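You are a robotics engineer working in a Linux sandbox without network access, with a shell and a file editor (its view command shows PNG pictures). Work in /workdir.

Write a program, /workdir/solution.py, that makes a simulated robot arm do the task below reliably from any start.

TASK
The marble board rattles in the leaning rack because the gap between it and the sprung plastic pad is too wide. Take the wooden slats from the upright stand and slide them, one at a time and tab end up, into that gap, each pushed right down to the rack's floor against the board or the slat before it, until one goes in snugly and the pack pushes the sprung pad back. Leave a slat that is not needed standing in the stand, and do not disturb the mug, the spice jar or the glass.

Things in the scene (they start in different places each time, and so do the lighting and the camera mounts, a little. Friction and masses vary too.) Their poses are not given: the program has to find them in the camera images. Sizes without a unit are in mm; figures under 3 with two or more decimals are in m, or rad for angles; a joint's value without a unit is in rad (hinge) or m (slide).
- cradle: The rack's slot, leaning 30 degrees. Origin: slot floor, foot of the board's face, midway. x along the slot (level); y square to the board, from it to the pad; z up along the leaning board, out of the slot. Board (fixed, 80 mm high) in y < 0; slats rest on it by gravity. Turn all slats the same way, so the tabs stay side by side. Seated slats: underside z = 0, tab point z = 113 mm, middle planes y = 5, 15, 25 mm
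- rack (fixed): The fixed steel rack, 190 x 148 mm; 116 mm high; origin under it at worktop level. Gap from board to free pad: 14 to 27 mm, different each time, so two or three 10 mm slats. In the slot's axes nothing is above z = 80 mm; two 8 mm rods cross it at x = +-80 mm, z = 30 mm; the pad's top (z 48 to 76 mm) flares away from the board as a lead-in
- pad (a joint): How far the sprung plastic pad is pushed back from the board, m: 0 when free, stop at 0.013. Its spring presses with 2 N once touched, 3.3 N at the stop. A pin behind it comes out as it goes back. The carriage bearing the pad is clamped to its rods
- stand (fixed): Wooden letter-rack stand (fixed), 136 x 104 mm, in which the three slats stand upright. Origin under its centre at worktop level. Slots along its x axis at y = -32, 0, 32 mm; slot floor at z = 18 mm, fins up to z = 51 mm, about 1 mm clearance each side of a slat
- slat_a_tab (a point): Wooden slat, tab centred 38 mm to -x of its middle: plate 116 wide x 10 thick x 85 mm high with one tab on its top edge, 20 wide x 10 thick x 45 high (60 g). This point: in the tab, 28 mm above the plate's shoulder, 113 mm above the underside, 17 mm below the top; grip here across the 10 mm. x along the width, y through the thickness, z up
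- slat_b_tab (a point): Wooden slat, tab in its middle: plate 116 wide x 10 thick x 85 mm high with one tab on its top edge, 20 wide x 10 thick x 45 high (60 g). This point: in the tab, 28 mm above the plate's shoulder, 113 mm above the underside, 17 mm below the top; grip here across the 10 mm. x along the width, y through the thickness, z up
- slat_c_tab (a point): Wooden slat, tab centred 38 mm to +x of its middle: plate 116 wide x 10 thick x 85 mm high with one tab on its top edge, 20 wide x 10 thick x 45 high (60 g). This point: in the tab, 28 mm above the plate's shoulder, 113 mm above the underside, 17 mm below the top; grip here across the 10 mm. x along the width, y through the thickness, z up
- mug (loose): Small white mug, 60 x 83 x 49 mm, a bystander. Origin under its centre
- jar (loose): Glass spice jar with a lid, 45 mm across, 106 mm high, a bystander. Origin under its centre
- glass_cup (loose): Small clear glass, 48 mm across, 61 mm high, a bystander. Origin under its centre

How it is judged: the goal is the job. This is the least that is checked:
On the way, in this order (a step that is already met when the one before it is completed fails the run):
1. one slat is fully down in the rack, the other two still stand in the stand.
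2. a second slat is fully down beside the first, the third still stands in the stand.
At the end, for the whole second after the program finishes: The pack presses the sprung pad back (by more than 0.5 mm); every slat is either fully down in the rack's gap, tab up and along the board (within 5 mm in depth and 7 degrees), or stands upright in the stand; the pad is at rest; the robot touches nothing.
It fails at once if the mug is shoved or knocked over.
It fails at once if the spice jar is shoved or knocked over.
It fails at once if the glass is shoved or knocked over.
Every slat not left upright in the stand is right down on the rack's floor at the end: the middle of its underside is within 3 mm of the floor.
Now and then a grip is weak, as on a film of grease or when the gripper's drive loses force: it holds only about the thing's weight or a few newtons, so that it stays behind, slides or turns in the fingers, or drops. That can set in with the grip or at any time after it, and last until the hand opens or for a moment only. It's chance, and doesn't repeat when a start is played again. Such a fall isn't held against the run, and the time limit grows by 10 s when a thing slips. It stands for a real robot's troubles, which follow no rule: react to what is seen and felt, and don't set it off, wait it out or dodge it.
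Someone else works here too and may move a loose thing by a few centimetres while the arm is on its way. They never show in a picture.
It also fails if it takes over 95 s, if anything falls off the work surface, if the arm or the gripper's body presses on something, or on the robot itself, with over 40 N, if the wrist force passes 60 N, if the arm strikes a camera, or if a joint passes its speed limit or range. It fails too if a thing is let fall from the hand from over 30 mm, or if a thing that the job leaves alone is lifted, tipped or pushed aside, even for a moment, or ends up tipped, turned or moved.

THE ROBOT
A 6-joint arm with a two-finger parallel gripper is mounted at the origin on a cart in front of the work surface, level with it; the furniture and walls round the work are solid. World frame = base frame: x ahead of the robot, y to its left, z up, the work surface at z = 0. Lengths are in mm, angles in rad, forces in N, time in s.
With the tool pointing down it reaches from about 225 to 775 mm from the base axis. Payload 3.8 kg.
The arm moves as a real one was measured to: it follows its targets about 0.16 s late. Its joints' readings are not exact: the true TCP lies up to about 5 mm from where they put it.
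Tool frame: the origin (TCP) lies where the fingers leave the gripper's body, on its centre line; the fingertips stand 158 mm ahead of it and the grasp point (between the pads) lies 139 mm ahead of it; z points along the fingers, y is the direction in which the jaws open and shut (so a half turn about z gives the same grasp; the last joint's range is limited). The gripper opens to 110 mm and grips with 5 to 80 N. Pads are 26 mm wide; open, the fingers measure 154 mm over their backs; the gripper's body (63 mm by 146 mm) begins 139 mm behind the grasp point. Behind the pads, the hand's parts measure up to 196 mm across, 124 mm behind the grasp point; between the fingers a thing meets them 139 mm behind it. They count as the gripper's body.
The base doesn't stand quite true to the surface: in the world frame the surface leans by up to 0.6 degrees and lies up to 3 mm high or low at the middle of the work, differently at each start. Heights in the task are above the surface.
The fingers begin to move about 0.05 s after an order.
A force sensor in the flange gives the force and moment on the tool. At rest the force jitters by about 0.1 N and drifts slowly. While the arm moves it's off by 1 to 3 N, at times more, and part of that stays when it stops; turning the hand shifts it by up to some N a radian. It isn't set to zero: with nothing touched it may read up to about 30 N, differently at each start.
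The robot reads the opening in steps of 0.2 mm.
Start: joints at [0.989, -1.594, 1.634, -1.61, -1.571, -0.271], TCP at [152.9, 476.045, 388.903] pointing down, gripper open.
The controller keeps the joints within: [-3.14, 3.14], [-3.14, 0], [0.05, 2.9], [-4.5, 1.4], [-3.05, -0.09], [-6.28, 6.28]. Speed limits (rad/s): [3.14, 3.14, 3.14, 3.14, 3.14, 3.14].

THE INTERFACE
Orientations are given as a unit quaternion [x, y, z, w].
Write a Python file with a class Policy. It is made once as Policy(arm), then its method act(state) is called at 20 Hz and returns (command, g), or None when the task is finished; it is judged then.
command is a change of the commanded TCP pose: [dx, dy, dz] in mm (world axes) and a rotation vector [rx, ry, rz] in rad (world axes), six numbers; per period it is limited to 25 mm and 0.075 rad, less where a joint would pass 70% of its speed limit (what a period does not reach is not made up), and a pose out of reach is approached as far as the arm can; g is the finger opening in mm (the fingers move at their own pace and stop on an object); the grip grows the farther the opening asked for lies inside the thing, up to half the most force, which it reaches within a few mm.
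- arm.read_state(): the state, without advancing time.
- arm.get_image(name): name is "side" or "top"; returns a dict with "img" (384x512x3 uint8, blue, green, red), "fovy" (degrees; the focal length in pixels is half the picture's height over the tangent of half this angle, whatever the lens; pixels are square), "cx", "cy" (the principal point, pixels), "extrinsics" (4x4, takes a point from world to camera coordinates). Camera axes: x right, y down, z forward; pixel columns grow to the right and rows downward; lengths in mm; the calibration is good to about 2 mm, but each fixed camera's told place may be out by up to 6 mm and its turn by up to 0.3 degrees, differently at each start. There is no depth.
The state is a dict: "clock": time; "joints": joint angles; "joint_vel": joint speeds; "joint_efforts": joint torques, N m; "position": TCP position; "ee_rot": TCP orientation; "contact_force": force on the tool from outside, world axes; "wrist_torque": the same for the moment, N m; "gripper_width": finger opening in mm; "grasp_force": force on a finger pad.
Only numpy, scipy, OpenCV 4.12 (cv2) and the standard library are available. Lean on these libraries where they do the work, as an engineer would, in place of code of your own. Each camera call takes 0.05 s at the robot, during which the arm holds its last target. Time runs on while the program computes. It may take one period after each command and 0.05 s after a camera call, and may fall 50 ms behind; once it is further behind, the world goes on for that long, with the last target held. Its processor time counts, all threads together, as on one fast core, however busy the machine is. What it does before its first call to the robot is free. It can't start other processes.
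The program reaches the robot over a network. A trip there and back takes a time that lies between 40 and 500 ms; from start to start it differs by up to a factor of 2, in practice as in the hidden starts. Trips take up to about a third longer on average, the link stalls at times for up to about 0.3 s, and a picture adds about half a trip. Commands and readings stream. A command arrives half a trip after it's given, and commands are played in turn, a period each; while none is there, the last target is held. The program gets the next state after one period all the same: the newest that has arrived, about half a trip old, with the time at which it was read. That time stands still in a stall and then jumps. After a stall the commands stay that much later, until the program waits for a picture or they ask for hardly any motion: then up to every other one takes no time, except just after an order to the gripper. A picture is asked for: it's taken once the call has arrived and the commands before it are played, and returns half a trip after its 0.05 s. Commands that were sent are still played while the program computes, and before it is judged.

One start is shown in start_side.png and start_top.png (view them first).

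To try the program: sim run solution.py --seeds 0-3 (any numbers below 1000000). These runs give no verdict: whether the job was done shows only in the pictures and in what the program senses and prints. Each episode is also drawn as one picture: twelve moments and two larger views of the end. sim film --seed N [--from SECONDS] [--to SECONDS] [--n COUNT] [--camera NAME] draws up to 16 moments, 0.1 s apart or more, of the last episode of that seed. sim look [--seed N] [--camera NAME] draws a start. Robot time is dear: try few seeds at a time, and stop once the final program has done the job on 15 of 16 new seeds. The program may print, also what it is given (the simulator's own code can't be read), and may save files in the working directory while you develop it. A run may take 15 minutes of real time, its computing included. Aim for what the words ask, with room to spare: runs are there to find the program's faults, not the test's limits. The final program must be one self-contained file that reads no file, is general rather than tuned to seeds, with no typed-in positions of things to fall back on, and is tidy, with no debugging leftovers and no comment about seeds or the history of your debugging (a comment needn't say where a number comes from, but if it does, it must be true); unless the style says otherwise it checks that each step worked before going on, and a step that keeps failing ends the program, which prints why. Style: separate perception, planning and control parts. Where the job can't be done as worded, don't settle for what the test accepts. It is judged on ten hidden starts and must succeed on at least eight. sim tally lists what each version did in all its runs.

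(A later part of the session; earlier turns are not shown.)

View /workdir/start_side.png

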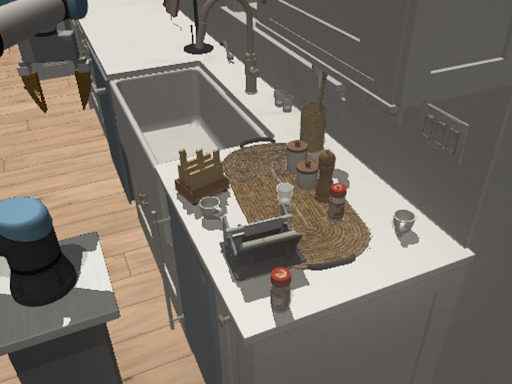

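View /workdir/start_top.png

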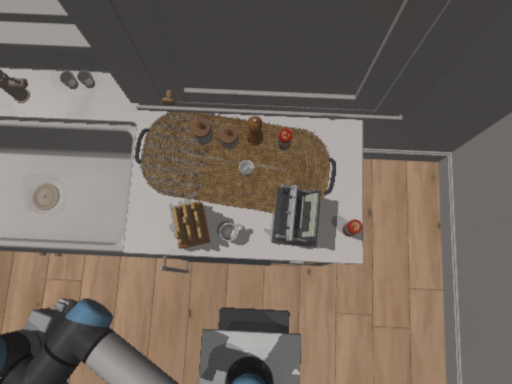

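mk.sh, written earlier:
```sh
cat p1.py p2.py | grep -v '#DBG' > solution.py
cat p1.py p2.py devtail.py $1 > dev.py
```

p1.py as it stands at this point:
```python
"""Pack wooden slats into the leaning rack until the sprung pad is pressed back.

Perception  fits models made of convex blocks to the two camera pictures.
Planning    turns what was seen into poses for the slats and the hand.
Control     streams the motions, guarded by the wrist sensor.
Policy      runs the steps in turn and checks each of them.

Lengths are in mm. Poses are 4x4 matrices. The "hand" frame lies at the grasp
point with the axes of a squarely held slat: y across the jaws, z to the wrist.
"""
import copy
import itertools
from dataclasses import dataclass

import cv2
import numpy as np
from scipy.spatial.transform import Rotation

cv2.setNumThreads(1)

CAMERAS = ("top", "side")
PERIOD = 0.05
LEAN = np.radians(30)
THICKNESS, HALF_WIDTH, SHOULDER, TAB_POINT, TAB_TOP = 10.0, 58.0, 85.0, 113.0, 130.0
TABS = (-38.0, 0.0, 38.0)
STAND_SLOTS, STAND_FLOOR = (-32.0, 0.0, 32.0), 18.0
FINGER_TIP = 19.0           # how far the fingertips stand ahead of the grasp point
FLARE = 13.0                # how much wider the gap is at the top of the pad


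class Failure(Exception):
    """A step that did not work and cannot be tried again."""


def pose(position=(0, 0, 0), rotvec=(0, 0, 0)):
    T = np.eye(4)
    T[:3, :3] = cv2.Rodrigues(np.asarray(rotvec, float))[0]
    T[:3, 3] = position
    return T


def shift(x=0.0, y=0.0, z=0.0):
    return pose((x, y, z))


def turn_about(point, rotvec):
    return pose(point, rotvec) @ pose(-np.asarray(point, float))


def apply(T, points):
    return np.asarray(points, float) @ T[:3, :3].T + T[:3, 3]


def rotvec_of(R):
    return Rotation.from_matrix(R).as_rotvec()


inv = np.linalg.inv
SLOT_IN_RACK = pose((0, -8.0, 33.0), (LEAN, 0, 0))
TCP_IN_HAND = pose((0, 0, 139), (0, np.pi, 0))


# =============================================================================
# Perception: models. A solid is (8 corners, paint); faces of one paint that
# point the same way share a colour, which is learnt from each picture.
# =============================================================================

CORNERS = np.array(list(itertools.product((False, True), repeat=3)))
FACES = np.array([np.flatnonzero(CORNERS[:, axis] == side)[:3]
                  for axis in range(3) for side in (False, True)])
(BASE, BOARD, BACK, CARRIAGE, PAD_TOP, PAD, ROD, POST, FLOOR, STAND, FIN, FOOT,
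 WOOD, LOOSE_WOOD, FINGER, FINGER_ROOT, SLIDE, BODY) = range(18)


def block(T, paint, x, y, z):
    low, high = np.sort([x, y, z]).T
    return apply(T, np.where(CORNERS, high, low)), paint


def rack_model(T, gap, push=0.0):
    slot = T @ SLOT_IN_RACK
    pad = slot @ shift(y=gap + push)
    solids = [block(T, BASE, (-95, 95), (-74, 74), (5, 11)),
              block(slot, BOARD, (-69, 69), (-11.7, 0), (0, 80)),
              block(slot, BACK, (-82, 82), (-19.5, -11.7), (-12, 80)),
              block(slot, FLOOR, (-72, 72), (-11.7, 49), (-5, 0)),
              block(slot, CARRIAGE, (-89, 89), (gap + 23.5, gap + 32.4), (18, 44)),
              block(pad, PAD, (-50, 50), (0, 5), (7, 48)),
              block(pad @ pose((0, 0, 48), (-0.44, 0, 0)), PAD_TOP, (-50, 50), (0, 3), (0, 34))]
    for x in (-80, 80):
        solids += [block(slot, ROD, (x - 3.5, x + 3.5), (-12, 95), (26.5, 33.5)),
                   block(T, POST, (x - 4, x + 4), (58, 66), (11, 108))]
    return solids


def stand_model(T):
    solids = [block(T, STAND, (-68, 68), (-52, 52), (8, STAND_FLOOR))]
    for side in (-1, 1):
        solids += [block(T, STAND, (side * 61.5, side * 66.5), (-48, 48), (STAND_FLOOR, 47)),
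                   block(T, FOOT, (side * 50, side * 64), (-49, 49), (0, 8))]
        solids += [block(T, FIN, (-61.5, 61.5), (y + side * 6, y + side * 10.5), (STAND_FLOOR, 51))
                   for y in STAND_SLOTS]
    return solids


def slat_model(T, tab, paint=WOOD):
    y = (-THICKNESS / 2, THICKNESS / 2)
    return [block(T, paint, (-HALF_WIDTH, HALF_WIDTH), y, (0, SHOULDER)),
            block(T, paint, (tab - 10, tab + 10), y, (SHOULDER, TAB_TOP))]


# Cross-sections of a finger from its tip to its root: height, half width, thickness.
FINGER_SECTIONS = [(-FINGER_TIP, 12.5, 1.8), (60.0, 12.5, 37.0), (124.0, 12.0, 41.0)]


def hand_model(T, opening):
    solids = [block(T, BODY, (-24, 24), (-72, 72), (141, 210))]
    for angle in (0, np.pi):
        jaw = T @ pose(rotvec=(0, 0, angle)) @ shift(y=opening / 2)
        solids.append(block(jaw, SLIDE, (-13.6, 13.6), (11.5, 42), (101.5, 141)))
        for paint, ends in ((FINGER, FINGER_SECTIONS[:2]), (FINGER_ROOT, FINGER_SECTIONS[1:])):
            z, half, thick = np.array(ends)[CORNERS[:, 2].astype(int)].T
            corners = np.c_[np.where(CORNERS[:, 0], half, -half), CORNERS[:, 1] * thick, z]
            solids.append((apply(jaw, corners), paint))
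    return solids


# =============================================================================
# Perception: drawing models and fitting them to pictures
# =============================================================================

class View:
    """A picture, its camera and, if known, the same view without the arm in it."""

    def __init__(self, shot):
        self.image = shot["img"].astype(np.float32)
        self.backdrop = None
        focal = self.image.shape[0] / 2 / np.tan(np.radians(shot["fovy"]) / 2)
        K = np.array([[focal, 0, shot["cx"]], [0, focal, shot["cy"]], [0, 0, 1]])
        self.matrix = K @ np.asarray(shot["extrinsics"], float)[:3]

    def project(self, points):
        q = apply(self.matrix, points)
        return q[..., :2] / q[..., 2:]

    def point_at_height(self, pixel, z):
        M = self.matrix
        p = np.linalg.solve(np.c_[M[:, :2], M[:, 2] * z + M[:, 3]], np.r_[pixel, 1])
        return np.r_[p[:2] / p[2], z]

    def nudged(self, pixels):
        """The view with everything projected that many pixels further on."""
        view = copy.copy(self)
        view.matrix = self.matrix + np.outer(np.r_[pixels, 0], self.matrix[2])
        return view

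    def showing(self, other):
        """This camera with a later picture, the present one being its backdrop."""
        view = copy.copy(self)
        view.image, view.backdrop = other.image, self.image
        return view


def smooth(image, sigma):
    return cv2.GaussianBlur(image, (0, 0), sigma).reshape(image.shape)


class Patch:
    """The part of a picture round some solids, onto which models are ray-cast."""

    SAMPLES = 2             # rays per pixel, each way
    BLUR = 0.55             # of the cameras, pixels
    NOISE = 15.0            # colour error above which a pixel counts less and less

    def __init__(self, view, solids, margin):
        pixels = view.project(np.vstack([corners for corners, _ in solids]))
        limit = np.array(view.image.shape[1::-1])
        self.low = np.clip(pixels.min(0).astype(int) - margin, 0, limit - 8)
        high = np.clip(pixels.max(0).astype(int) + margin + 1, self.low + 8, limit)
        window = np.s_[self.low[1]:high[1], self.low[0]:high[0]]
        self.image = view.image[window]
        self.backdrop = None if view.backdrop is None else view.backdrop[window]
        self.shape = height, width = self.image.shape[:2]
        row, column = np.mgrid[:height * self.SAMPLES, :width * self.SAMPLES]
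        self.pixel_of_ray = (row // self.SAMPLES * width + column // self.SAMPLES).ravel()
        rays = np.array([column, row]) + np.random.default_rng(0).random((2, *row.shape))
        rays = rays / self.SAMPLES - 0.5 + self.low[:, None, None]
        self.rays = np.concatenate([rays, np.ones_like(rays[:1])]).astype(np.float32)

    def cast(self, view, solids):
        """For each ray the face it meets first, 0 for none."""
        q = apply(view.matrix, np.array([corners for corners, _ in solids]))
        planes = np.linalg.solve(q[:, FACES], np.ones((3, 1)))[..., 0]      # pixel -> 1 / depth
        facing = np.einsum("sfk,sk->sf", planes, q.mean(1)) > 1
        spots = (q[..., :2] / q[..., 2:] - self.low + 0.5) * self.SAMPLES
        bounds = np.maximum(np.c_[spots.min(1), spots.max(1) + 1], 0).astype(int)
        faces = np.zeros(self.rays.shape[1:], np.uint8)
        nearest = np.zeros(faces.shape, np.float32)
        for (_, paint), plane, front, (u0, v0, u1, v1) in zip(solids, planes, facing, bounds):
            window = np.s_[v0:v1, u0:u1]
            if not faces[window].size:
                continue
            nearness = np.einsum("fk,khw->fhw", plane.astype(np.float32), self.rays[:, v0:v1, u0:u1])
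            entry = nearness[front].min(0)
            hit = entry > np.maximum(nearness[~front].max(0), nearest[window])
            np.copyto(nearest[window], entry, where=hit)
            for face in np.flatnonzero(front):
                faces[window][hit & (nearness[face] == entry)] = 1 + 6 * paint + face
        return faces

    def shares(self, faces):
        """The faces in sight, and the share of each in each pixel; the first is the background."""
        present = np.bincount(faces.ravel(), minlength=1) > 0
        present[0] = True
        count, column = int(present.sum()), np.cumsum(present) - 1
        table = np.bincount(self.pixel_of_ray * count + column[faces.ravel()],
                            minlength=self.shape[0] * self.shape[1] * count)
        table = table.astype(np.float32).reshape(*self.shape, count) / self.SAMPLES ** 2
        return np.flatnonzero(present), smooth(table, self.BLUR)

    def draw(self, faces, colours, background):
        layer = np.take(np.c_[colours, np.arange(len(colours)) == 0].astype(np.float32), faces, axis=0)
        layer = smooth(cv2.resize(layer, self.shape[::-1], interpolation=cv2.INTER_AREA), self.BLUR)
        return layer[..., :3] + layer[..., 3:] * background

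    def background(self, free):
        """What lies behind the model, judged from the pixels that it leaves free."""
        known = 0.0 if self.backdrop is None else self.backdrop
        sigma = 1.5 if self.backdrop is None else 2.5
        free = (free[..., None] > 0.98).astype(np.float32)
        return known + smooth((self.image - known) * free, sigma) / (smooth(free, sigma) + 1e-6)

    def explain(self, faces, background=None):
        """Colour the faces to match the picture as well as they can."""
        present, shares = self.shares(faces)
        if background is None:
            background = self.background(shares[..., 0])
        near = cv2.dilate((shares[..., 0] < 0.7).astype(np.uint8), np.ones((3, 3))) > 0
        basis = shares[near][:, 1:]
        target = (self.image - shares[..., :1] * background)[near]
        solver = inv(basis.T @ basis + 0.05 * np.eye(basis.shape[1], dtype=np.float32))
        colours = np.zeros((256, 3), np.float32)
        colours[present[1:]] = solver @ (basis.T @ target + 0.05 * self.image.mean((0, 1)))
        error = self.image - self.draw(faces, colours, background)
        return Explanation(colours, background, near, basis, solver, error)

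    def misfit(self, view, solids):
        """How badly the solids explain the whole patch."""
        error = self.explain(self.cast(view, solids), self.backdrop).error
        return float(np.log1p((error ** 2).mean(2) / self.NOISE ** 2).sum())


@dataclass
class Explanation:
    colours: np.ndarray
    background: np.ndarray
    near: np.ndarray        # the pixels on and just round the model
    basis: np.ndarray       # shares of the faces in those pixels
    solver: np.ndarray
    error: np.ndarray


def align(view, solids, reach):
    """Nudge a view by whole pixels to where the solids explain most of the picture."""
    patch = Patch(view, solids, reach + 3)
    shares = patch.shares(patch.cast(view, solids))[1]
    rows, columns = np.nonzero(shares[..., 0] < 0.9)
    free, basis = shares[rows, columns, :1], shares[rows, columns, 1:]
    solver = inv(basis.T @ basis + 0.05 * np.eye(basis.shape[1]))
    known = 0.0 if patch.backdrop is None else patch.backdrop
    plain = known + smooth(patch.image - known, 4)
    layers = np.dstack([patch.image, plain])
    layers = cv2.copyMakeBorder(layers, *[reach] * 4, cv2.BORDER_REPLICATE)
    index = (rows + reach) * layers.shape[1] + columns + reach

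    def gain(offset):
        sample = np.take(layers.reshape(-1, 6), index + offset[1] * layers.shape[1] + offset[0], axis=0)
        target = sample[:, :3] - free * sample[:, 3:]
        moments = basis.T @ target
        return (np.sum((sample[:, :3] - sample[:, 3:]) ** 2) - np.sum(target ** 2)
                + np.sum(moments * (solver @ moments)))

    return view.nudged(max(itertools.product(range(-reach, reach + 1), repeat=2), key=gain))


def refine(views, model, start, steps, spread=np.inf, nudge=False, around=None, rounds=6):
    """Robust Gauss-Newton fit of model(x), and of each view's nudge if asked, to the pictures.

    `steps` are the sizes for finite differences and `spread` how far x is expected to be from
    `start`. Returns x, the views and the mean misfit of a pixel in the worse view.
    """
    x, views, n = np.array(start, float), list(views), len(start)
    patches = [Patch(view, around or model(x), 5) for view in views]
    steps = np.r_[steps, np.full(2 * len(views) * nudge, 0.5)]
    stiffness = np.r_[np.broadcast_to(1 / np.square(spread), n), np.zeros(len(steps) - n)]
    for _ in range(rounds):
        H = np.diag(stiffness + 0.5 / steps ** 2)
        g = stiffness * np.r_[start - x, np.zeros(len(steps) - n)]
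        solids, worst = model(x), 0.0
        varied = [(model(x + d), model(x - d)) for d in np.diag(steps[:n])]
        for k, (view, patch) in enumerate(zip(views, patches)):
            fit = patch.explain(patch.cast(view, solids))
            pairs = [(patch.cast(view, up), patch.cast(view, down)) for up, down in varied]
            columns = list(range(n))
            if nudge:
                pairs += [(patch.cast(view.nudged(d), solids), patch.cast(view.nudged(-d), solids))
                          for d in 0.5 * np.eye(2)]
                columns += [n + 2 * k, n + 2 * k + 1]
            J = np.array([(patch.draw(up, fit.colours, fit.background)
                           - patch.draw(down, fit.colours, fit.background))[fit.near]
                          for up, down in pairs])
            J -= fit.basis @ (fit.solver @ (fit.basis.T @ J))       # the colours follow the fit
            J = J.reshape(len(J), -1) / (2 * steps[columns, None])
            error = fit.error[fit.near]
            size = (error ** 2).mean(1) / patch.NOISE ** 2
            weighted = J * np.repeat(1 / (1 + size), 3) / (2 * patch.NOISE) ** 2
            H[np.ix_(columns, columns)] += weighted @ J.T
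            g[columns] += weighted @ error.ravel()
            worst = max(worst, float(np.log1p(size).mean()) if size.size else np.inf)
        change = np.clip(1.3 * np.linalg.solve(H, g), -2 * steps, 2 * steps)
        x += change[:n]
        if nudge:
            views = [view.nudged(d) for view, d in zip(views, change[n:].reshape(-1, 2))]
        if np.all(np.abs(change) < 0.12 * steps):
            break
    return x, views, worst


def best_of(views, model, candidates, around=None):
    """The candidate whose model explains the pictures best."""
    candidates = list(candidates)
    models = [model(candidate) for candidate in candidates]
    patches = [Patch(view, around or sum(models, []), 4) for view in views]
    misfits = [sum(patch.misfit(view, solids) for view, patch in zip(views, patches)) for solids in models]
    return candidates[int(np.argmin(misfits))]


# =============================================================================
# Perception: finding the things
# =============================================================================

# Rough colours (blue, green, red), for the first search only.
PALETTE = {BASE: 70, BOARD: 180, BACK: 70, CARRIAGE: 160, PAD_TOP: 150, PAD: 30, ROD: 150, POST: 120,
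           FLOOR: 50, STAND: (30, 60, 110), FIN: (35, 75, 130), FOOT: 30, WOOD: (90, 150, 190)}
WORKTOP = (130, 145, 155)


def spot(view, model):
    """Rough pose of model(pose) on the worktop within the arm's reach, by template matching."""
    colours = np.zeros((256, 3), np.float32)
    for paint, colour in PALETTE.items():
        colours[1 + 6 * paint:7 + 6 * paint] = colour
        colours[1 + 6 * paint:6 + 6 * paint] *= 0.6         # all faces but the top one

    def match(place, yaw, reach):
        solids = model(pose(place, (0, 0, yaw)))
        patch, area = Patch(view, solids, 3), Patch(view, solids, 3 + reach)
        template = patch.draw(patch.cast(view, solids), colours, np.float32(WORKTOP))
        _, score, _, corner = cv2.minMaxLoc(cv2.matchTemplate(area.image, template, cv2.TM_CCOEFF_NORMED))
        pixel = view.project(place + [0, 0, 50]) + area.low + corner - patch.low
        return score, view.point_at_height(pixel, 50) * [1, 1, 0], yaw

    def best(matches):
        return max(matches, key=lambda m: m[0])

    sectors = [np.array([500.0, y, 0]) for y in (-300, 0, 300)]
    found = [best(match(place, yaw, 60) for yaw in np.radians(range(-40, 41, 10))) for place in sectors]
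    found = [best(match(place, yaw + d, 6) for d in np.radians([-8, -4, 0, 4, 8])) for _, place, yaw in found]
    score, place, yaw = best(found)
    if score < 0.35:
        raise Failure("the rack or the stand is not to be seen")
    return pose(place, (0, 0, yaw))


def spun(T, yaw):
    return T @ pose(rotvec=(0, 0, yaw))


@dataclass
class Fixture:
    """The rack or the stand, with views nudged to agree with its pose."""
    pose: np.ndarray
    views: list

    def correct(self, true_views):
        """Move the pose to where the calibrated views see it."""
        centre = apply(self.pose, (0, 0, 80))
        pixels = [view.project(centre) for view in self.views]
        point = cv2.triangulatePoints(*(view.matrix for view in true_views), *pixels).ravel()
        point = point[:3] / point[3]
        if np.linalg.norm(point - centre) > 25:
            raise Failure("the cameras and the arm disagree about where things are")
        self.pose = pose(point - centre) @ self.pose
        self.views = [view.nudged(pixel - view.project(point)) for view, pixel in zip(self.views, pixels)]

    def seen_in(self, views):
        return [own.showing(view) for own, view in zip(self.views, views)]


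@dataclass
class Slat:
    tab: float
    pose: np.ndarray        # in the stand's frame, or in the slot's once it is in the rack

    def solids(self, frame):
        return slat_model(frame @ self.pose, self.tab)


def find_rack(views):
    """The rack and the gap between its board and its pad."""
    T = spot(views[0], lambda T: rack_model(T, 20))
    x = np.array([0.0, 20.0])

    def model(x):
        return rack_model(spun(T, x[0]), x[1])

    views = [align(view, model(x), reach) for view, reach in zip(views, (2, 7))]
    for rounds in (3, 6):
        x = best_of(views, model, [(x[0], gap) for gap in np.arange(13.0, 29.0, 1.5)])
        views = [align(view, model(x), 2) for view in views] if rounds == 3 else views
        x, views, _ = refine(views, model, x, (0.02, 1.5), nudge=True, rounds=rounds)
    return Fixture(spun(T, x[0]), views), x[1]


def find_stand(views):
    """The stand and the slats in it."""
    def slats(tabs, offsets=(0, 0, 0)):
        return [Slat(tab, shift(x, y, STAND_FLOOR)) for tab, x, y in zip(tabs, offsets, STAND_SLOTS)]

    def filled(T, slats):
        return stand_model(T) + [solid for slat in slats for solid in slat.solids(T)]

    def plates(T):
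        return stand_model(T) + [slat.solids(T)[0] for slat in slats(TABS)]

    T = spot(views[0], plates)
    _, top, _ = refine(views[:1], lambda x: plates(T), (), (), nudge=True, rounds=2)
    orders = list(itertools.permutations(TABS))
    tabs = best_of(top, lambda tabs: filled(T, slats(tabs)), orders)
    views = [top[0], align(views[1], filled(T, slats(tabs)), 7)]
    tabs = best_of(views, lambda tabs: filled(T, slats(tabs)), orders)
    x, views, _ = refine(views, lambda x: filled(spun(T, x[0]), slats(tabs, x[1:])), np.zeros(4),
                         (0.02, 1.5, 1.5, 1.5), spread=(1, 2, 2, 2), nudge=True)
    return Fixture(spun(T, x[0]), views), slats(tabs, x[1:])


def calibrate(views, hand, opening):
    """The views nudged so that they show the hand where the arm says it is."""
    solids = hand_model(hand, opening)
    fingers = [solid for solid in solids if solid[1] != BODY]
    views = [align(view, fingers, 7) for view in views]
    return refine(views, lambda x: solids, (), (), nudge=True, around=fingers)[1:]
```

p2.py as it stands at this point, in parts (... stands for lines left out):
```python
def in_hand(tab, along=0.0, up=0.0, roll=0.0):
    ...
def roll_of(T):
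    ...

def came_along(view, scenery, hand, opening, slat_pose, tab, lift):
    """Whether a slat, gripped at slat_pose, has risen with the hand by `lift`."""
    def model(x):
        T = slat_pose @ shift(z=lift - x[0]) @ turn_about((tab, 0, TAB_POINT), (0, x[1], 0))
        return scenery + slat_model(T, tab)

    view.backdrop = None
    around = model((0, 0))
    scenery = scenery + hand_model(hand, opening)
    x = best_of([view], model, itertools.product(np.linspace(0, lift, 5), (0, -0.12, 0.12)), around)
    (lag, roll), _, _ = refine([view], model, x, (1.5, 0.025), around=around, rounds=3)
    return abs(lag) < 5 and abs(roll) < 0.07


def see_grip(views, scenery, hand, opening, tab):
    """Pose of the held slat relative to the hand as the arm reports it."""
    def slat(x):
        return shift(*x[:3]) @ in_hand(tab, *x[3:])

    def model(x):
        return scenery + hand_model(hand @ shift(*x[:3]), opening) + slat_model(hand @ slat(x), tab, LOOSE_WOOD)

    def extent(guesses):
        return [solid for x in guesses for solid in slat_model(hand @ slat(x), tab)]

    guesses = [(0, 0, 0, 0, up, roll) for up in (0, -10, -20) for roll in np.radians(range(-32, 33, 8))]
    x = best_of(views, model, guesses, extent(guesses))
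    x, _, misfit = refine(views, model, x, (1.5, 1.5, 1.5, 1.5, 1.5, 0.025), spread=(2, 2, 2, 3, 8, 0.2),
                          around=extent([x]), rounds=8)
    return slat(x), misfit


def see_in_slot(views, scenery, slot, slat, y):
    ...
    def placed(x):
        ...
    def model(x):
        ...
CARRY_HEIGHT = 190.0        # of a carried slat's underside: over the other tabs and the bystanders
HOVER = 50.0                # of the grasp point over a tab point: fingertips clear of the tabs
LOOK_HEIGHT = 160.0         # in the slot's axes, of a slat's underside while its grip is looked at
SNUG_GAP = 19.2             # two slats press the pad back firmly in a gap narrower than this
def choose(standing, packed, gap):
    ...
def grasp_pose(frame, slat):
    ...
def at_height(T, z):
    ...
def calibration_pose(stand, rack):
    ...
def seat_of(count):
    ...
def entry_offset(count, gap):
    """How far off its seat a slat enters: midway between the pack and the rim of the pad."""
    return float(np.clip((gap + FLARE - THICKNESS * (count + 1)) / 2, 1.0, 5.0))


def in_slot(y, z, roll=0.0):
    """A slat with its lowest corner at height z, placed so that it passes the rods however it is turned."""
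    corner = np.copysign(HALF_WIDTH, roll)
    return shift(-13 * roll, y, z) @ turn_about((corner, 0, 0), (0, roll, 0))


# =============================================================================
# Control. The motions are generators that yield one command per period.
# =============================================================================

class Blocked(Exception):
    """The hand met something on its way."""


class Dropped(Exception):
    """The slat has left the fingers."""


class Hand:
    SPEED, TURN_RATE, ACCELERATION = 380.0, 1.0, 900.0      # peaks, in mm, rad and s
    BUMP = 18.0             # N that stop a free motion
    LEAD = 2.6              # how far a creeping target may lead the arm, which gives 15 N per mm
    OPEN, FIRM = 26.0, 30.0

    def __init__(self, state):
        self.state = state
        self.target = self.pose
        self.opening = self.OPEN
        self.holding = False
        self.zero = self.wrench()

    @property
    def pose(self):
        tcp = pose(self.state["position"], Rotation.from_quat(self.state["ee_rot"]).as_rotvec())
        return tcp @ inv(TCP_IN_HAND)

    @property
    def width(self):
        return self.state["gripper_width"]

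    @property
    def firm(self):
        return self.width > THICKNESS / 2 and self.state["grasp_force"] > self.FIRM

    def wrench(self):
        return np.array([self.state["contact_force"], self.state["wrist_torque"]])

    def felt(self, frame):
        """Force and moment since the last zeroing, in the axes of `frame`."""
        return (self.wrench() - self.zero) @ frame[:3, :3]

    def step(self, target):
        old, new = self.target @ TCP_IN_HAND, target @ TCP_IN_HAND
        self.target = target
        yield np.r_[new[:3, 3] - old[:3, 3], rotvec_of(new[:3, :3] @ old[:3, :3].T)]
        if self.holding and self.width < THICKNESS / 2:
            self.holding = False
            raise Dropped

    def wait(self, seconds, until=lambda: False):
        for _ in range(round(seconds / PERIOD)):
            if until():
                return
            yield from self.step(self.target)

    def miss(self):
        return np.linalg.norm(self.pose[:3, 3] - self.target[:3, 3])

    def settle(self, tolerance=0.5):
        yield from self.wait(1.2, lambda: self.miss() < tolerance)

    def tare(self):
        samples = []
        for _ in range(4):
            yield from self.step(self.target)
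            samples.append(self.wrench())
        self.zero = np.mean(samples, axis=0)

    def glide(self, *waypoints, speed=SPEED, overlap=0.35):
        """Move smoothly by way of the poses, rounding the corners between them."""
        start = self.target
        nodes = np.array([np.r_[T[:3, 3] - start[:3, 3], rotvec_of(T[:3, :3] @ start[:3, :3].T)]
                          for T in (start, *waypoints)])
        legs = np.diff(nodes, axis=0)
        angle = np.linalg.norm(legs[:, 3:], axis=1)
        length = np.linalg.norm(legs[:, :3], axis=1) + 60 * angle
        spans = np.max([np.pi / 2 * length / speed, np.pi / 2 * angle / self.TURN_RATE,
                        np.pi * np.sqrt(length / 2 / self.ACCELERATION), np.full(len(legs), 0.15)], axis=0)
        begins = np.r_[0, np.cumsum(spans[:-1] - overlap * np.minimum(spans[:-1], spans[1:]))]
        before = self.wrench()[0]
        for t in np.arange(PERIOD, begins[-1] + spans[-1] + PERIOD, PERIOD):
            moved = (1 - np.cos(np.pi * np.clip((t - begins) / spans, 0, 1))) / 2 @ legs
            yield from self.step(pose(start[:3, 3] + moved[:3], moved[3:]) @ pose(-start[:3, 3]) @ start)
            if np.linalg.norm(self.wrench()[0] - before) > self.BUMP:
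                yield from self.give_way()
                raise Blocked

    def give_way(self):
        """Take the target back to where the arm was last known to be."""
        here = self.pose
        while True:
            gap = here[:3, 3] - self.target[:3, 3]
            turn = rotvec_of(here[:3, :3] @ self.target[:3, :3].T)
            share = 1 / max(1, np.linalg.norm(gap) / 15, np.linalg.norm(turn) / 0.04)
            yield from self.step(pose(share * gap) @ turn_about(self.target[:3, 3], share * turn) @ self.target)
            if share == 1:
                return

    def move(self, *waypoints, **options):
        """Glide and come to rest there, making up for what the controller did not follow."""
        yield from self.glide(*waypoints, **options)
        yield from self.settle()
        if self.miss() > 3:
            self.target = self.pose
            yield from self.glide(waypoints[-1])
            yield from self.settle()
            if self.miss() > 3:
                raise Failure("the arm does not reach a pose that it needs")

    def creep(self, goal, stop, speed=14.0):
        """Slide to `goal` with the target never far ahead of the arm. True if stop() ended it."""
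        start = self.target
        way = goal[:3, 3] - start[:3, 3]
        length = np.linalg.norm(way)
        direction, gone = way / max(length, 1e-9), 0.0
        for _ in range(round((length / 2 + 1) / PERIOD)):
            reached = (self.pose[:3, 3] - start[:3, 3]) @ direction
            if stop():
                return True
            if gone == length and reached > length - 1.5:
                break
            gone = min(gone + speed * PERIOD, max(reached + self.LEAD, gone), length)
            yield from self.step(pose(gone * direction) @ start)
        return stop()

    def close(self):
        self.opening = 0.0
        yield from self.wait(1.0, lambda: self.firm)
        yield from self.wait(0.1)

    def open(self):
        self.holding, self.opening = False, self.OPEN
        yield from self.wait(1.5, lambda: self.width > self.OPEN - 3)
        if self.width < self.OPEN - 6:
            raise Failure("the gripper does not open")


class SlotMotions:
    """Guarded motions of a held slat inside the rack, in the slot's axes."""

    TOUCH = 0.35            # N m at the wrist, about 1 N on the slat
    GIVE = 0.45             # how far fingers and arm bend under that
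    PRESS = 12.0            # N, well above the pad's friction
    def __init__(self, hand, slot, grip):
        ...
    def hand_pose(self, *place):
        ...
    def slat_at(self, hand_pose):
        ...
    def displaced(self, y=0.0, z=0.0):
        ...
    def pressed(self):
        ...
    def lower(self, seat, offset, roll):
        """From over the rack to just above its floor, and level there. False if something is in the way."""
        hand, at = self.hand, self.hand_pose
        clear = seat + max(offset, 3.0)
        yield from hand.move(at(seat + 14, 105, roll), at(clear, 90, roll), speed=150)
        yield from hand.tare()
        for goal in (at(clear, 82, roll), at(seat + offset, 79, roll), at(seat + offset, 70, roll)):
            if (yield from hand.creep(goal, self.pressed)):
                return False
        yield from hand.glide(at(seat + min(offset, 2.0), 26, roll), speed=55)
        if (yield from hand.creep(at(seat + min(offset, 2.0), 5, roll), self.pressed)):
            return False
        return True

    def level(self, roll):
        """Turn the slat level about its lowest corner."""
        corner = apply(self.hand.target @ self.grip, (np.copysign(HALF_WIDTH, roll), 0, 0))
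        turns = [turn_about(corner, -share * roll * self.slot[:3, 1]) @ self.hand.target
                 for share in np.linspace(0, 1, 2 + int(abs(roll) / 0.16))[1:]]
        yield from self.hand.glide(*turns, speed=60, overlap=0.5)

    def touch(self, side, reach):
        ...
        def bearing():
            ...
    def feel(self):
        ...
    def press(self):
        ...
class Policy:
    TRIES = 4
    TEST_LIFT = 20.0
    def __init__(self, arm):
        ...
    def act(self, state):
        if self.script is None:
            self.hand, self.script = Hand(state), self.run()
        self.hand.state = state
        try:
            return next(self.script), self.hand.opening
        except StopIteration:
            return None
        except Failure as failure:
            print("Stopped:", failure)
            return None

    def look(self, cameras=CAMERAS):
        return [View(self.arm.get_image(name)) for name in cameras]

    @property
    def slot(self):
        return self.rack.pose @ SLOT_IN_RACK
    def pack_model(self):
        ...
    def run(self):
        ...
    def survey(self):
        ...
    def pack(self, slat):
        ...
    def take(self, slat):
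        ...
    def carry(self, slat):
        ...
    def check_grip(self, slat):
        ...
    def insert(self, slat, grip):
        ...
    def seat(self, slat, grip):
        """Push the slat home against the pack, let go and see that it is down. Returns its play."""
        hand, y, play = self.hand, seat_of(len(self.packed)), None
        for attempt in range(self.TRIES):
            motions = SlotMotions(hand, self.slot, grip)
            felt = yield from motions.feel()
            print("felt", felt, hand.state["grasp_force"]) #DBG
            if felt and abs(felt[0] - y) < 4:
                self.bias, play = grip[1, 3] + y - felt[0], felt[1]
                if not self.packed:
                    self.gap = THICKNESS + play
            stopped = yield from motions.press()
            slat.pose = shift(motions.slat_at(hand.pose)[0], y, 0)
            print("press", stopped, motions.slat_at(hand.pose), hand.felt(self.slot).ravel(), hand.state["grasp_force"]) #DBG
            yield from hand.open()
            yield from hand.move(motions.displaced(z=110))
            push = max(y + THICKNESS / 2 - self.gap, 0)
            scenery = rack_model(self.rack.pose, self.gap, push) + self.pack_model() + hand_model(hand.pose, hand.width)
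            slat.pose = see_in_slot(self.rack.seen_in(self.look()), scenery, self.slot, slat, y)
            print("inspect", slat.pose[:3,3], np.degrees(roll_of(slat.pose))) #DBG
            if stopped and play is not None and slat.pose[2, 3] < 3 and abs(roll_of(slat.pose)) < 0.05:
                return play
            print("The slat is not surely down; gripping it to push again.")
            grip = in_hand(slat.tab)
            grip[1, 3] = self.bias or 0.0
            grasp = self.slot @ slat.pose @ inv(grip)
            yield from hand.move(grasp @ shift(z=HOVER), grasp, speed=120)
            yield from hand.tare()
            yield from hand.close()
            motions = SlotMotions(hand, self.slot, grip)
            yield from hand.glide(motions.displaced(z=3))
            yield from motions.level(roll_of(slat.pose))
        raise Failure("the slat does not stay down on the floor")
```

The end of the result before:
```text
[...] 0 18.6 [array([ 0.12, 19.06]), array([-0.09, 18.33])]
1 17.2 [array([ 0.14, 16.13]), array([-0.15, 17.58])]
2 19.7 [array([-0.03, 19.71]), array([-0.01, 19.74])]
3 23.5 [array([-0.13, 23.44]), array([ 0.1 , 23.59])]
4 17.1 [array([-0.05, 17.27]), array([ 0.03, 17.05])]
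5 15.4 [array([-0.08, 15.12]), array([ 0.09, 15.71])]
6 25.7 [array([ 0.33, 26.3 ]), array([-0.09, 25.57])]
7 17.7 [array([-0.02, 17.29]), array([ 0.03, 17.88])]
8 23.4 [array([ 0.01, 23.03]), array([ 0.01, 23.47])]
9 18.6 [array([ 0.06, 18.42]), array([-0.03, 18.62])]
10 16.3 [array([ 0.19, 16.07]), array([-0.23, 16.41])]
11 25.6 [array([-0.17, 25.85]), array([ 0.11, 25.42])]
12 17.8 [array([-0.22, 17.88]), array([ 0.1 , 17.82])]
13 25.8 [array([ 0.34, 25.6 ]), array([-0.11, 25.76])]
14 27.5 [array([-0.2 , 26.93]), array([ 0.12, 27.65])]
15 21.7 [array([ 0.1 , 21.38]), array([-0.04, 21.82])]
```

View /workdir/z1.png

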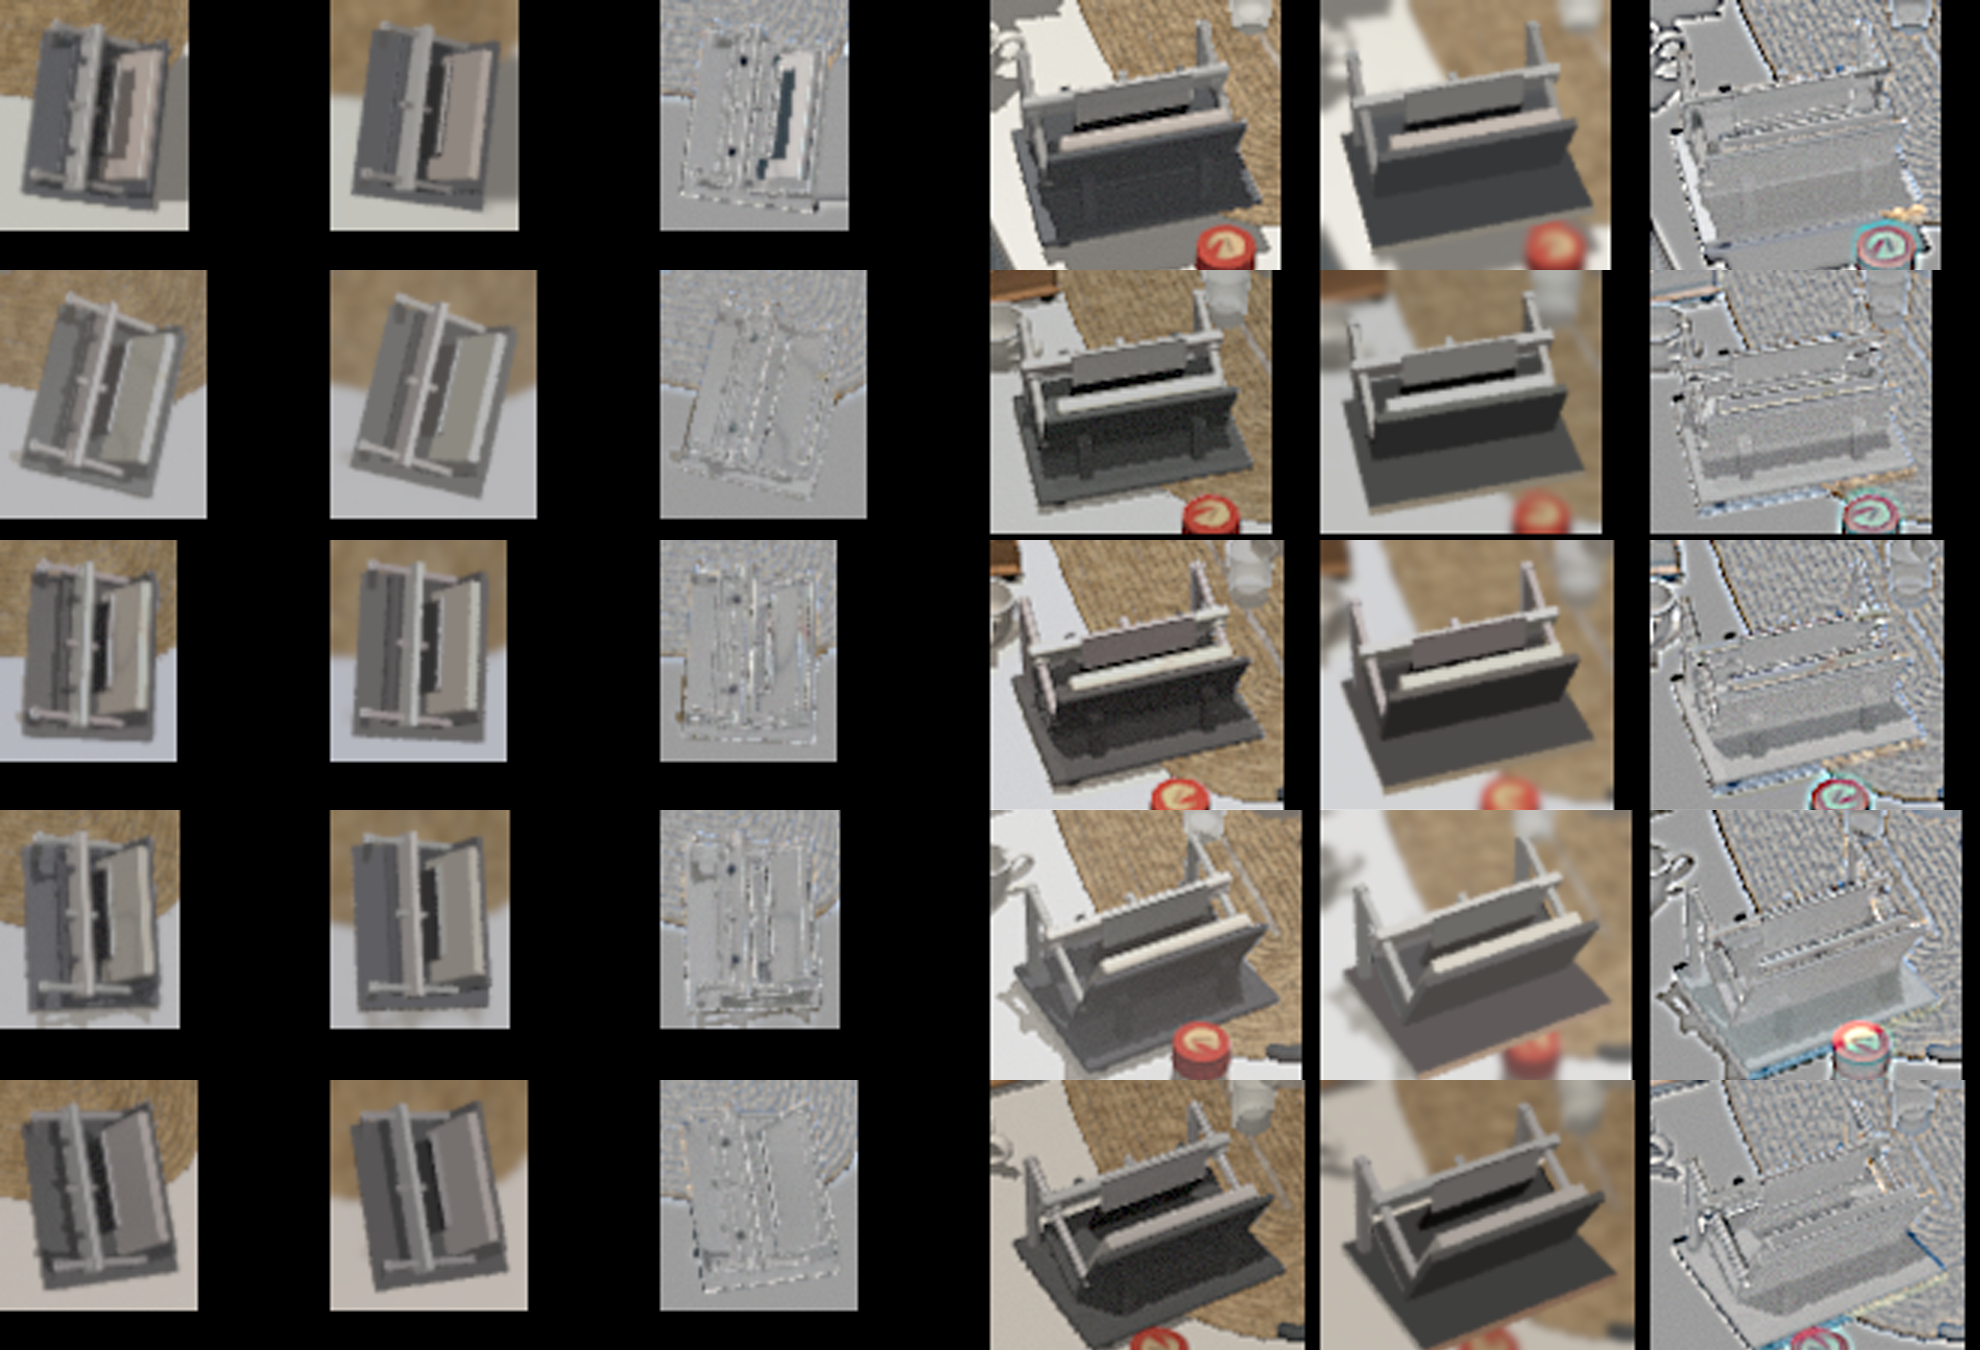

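```bash
cd /workdir; python3 - <<'E'
import re
s=open('p1.py').read()
a=s.index('def rack_model');b=s.index('def stand_model')
s=s[:a]+'''def rack_model(T, gap, push=0.0):
    slot = T @ SLOT_IN_RACK
    carriage, pad = slot @ shift(y=gap), slot @ shift(y=gap + push)
    solids = [block(T, BASE, (-95, 95), (-74, 74), (2.5, 11.5)),
              block(slot, BOARD, (-69, 69), (-12, 0), (0, 80)),
              block(slot, BACK, (-82, 82), (-20, -12), (-12, 81)),
              block(slot, FLOOR, (-83, 83), (-12, 54.5), (-5, 0)),
              block(carriage, CARRIAGE, (-89.5, 89.5), (24.1, 32.8), (19, 45)),
              block(carriage, CARRIAGE_FOOT, (-83.5, 83.5), (23.5, 35.7), (2, 14.7)),
              block(pad, PAD, (-50, 50), (0, 7.3), (7.5, 48)),
              block(pad, PIN, (-3, 3), (9, 44.5), (30, 36)),
              block(pad @ pose((0, 0.8, 48), (-0.44, 0, 0)), PAD_TOP, (-50, 50), (0, 2.7), (0, 31.8))]
    for x in (-80, 80):
        solids += [block(slot, ROD, (x - 3.5, x + 3.5), (-12, 96), (26.5, 33.5)),
                   block(T, POST, (x - 5, x + 5), (54.7, 64.7), (11.5, 109))]
    return solids


'''+s[b:]
s=s.replace("(0, -8.0, 33.0)","(0, -7.6, 33.7)").replace("FLARE = 13.0 ","FLARE = 13.5 ")
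s=s.replace('''(BASE, BOARD, BACK, CARRIAGE, PAD_TOP, PAD, ROD, POST, FLOOR, STAND, FIN, FOOT,
 WOOD, LOOSE_WOOD, FINGER, FINGER_ROOT, SLIDE, BODY) = range(18)''','''(BASE, BOARD, BACK, CARRIAGE, CARRIAGE_FOOT, PAD_TOP, PAD, PIN, ROD, POST, FLOOR, STAND, FIN, FOOT,
 WOOD, LOOSE_WOOD, FINGER, FINGER_ROOT, SLIDE, BODY) = range(20)''')
s=s.replace('''CARRIAGE: 160, PAD_TOP: 150, PAD: 30, ROD: 150, POST: 120,
           FLOOR: 50, STAND: (30, 60, 110), FIN: (35, 75, 130), FOOT: 30, WOOD: (90, 150, 190)}''','''CARRIAGE: 160, CARRIAGE_FOOT: 130, PAD_TOP: 150, PAD: 30,
           PIN: 160, ROD: 150, POST: 120, FLOOR: 70,
           STAND: (30, 60, 110), FIN: (35, 75, 130), FOOT: 30, WOOD: (90, 150, 190)}''')
open('p1.py','w').write(s)
s=open('p2.py').read()
s=s.replace('''

# =============================================================================
# Planning''','''

def see_pad(views, scenery, rack, gap, expected):
    """How far the pad seems to stand back from its free place."""
    pad = rack @ SLOT_IN_RACK @ shift(y=gap + expected)
    around = [block(pad, PAD, (-35, 35), (2, 13), (52, 72))]
    views = [view.alone() for view in views]
    return [refine(w, lambda x: rack_model(rack, gap, x[0]) + scenery, [expected], [1.5], around=around)[0][0] for w in (views[:1],views[1:],views)]


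# =============================================================================
# Planning''')
s=s.replace("    view.backdrop = None\n","    view = view.alone()\n")
s=s.replace('''    return float(np.clip((gap + FLARE - THICKNESS * (count + 1)) / 2, 1.0, 5.0))''','''    room = gap + FLARE - THICKNESS * (count + 1)
    return float(np.clip((room - 3) / 2, 0.0, 7.0))''').replace("midway between the pack and the rim of the pad.","between the pack and the pad's rim, nearer the pack.")
s=s.replace("at(clear, 90, roll), speed=150","at(clear, 89, roll), speed=200").replace("at(seat + offset, 79, roll), at(seat + offset, 70, roll)","at(seat + offset, 81, roll), at(seat + offset, 74, roll)")
s=s.replace("at(seat + min(offset, 2.0), 26, roll), speed=55","at(seat + min(offset, 3.0), 17, roll), speed=65").replace("at(seat + min(offset, 2.0), 5, roll)","at(seat + min(offset, 3.0), 5, roll)")
s=s.replace("PRESS = 12.0 ","PRESS = 9.0  ").replace("GIVE = 0.45 ","GIVE = 0.25 ")
s=s.replace('''        corner = apply(self.hand.target''','''        if abs(roll) < 0.01:
            return
        corner = apply(self.hand.target''')
s=s.replace("    return slat(x), misfit","    x[5] *= abs(x[5]) > 0.03            # a smaller turn is more likely noise than slip\n    return slat(x), misfit")
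s=s.replace('''                if not self.packed:
                    self.gap = THICKNESS + play
''','')
s=s.replace('''            slat.pose = see_in_slot(self.rack.seen_in(self.look()), scenery, self.slot, slat, y)
''','''            views = self.rack.seen_in(self.look())
            slat.pose = see_in_slot(views, scenery, self.slot, slat, y)
            print("pad", push, np.array(see_pad(views, self.pack_model() + slat.solids(self.slot) + hand_model(hand.pose, hand.width), self.rack.pose, self.gap, push))) #DBG
''')
s=s.replace('''        except Failure as failure:''','''        except (Dropped, Blocked) as e: #DBG
            print(repr(e)); self.hand.holding = False; self.script = self.aftermath(); return np.zeros(6), self.hand.opening #DBG
        except Failure as failure:''')
s=s.replace('''    def look(self''','''    def aftermath(self): #DBG
        yield from self.hand.move(at_height(self.hand.target, 320), pose((250,330,320))); yield from self.hand.wait(.5); self.look() #DBG
    def look(self''')
open('p2.py','w').write(s)
s=open('p1.py').read()
s=s.replace('''    def showing(self''','''    def alone(self):
        """The view without a backdrop, for when what stood there has changed."""
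        view = copy.copy(self)
        view.backdrop = None
        return view

    def showing(self''')
open('p1.py','w').write(s)
E
sh mk.sh; sim run dev.py --seeds 0,1,3,5,6,9
```

```text
seed 0: ran (45.68 s, 1.28 s of it while the program computed)
  peaks (forces smoothed over 0.04 s; joint_speed as a share of its limit): {'wrist_N': 21.4, 'joint_speed': 0.39}
  printed:
      0.0 id 27786
      0.0 seen gap 17.99
      4.0 cal 0.16
      4.0 rack [ 532.86 -117.65    0.87] stand [509.32 252.62   0.25]
      7.5 grip 7.85 40.0 [-0.05  0.34 -0.19  0.04 -0.    0.01]
     11.3 held [-0.34 -0.3   1.77] 0.0 0.2 40.0
     20.6 felt [7.01 7.21] 40.0
     21.9 press True [0.51 6.56 0.06] [-4.94  2.05 18.91  0.77  1.47 -0.03] 40.01
     23.7 pad 0 [-0.28 -0.93 -0.83]
     23.7 inspect [-0.24  5.    0.52] 0.2
     23.7 Slat 1 is down, with 7.2 mm of play.
     28.4 grip 7.85 40.0 [-0.14  0.16  0.06  0.05  0.    0.  ]
     32.7 held [-0.98 -0.36  1.27] 0.0 0.17 40.0
     40.9 felt [14.75 -0.12] 40.0
     42.4 press True [ 0.42 14.22 -0.73] [-6.33  0.22 21.53  0.58  2.1  -0.05] 40.02
     43.8 pad 2.01 [2.36 4.24 3.24]
     43.8 inspect [ 0.45 15.    0.81] -0.39
     43.8 Slat 2 is down, with 0.0 mm of play.
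     43.8 Done: 2 slats press the pad back in a gap of 18.0 mm.
seed 1: ran (44.18 s, 1.45 s of it while the program computed)
  peaks (forces smoothed over 0.04 s; joint_speed as a share of its limit): {'wrist_N': 21.29, 'joint_speed': 0.38}
  printed:
      0.0 id 63940
      0.0 seen gap 16.35
      3.9 cal 0.26
      3.9 rack [524.8  -71.58  -3.03] stand [482.88 224.41  -4.41]
      7.5 grip 7.85 40.0 [ 0.04 -0.19 -0.6  -0.02  0.   -0.  ]
     11.2 held [1.43 0.06 2.69] 0.0 0.27 40.0
     20.5 felt [7.44 5.79] 40.0
     21.5 press True [0.23 6.77 2.09] [-5.1   1.93 21.9   0.99  1.59 -0.04] 40.01
     23.0 pad 0 [-0.98  1.21  0.11]
     23.0 inspect [-4.13  5.    1.81] 1.27
     23.0 Slat 1 is down, with 5.8 mm of play.
     27.5 grip 7.85 40.0 [-0.47 -0.27  0.1  -0.04  0.    0.01]
     31.3 held [ 1.83 -0.14  1.51] 2.13 0.31 40.0
     39.8 felt [14.51 -0.16] 40.0
     40.9 press True [ 0.67 14.1   1.76] [ 4.53  1.23 14.26  0.62 -1.17 -0.12] 40.01
     42.4 pad 3.65 [2.62 3.77 3.44]
     42.4 inspect [-1.44 15.    1.52] 0.23
     42.4 Slat 2 is down, with 0.0 mm of play.
     42.4 Done: 2 slats press the pad back in a gap of 16.3 mm.
seed 3: ran (64.13 s, 1.48 s of it while the program computed)
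  peaks (forces smoothed over 0.04 s; joint_speed as a share of its limit): {'wrist_N': 19.9, 'joint_speed': 0.37}
  printed:
      0.0 id 49279
      0.0 seen gap 22.59
      4.0 cal 0.21
      4.0 rack [ 499.5  -118.5    -4.75] stand [471.88 224.53  -8.34]
      7.5 grip 7.85 40.0 [-0.04  0.07  0.22  0.02  0.   -0.01]
     11.3 held [0.34 0.98 3.25] 0.0 0.31 40.0
     21.3 felt [ 7.64 12.16] 40.0
     22.6 press True [0.39 7.2  0.35] [-2.89  2.63 18.47  1.03  1.18 -0.05] 40.0
     24.1 pad 0 [-0.67  0.34  0.13]
     24.1 inspect [-0.05  5.    1.65] -0.32
     24.1 Slat 1 is down, with 12.2 mm of play.
     28.6 grip 7.85 40.0 [ 0.07  0.05 -0.09 -0.   -0.    0.  ]
     32.4 held [-0.58  0.65  3.76] 0.0 0.26 40.0
     40.6 felt [15.2   2.25] 40.0
     41.9 press True [ 0.28 14.56  0.42] [-4.57  1.96 19.78  0.9   1.41 -0.02] 40.01
     43.4 pad 0 [-0.59  0.5   0.12]
     43.4 inspect [ 1.28 15.    0.32] -0.37
     43.4 Slat 2 is down, with 2.3 mm of play.
     47.9 grip 7.85 40.0 [ 0.4  -0.23  0.03  0.01 -0.   -0.  ]
     51.8 held [-0.21  0.89  3.16] 0.0 0.29 40.0
     59.6 felt [24.45 -0.15] 40.0
     60.9 press True [ 0.16 23.97  0.19] [-4.27  1.29 16.7   0.75  1.37 -0.09] 40.01
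     62.4 pad 7.41 [6.48 9.81 9.9 ]
     62.4 inspect [ 1.3  25.    1.01] -0.65
     62.4 Slat 3 is down, with 0.0 mm of play.
     62.4 Done: 3 slats press the pad back in a gap of 22.6 mm.
seed 5: ran (44.23 s, 1.45 s of it while the program computed)
  peaks (forces smoothed over 0.04 s; joint_speed as a share of its limit): {'wrist_N': 20.1, 'joint_speed': 0.36}
  printed:
      0.0 id 63097
      0.0 seen gap 14.68
      4.3 cal 0.32
      4.3 rack [544.74 -81.49  -6.98] stand [470.94 221.2   -5.63]
      7.9 grip 7.85 40.0 [-0.04 -0.21 -0.4   0.01 -0.   -0.  ]
     11.8 held [-1.24 -0.49  3.09] 0.0 0.39 40.0
     20.7 felt [7.72 3.77] 40.0
     21.6 press True [0.63 7.38 2.49] [-2.31  2.41 18.67  0.83  1.09 -0.01] 40.0
     23.1 pad 0 [ 0.09 -0.11 -0.04]
     23.1 inspect [1.87 5.   1.39] -0.53
     23.1 Slat 1 is down, with 3.8 mm of play.
     27.4 grip 7.85 40.0 [-0.23  0.11  0.08  0.01 -0.01 -0.01]
     31.2 held [0.9  0.31 1.12] 0.0 0.32 40.0
     39.6 felt [14.69 -0.16] 40.0
     40.9 press True [ 0.42 14.16  0.74] [-5.9   1.61 21.8   0.64  1.78 -0.06] 40.01
     42.4 pad 5.32 [5.25 7.94 7.96]
     42.4 inspect [ 0.53 15.    0.79] -0.83
     42.4 Slat 2 is down, with 0.0 mm of play.
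     42.4 Done: 2 slats press the pad back in a gap of 14.7 mm.
seed 6: ran (69.73 s, 1.59 s of it while the program computed)
  peaks (forces smoothed over 0.04 s; joint_speed as a share of its limit): {'wrist_N': 20.99, 'joint_speed': 0.4}
  printed:
      0.0 id 349425
      0.0 seen gap 24.84
      4.2 cal 0.23
      4.2 rack [ 528.93 -112.42    1.55] stand [520.82 236.39  -2.35]
      7.6 grip 7.85 40.0 [-0.11 -0.26  0.4   0.01 -0.01 -0.01]
     11.5 held [-0.31  0.5   3.62] 0.0 0.23 40.0
     22.2 felt [ 7.56 14.11] 40.0
     23.5 press True [0.5  7.2  0.02] [-3.33  2.33 17.82  0.88  1.03 -0.04] 40.01
     24.9 pad 0 [ 0.3  -0.15 -0.07]
     24.9 inspect [-0.7   5.    2.37] 0.44
     24.9 Slat 1 is down, with 14.1 mm of play.
     29.5 grip 7.85 40.0 [-0.15 -0.17 -0.08 -0.02  0.01 -0.01]
     33.5 held [1.09 0.96 5.67] 2.05 0.2 40.0
     42.8 felt [15.08  4.31] 40.0
     43.6 press True [ 0.32 14.84  2.59] [ 1.84  2.11 14.07  0.76 -0.35 -0.07] 40.0
     45.2 pad 0 [0.27 0.17 0.26]
     45.2 inspect [ 0.94 15.    0.08] 0.33
     45.2 Slat 2 is down, with 4.3 mm of play.
     49.6 grip 7.85 40.0 [ 0.12 -0.06  0.13  0.    0.   -0.01]
     52.7 The grip on the slat is poor; taking it again.
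     53.7 grip 7.7 40.0 [-0.07 -0.    0.01  0.01 -0.01 -0.  ]
     57.4 held [-0.77  0.68  4.04] 0.0 0.23 40.0
     65.3 felt [24.08  0.15] 40.01
     66.5 press True [ 0.32 23.67  0.6 ] [-6.08  2.83 21.37  1.11  1.85 -0.06] 40.01
     68.0 pad 5.16 [5.29 7.38 7.27]
     68.0 inspect [ 0.98 25.    0.81] -0.33
     68.0 Slat 3 is down, with 0.2 mm of play.
     68.0 Done: 3 slats press the pad back in a gap of 24.8 mm.
seed 9: ran (45.83 s, 1.36 s of it while the program computed)
  peaks (forces smoothed over 0.04 s; joint_speed as a share of its limit): {'wrist_N': 23.77, 'joint_speed': 0.37}
  printed:
      0.0 id 413396
      0.0 seen gap 17.61
      4.1 cal 0.23
      4.1 rack [ 545.82 -115.66   -1.15] stand [504.53 252.42  -4.11]
      7.7 grip 7.85 40.0 [-0.27  0.01 -0.18  0.03  0.01 -0.02]
     11.6 held [1.1  0.32 2.15] 0.0 0.19 40.0
     20.8 felt [7.22 7.2 ] 40.0
     22.1 press True [0.36 6.6  0.98] [-3.85  3.96 22.15  1.13  1.39 -0.01] 40.02
     23.6 pad 0 [-1.12  0.11 -0.23]
     23.6 inspect [-3.34  5.    2.  ] 0.73
     23.6 Slat 1 is down, with 7.2 mm of play.
     28.3 grip 7.85 40.0 [-0.43 -0.3  -0.31 -0.02  0.   -0.  ]
     32.3 held [0.72 0.28 0.49] 0.0 0.23 40.0
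     41.0 felt [14.5  -0.13] 40.0
     42.5 press True [ 0.23 14.05 -0.61] [-5.16  3.74 22.4   1.41  1.8  -0.08] 40.02
     44.0 pad 2.39 [1.05 1.96 1.76]
     44.0 inspect [-1.16 15.    0.53] 0.05
     44.0 Slat 2 is down, with 0.0 mm of play.
     44.0 Done: 2 slats press the pad back in a gap of 17.6 mm.
seed 0 drawn, picture: /workdir/pics/film_28_0.png
seed 1 drawn, picture: /workdir/pics/film_28_1.png
seed 3 drawn, picture: /workdir/pics/film_28_3.png
seed 5 drawn, picture: /workdir/pics/film_28_5.png
seed 6 drawn, picture: /workdir/pics/film_28_6.png
seed 9 drawn, picture: /workdir/pics/film_28_9.png
6 run
```

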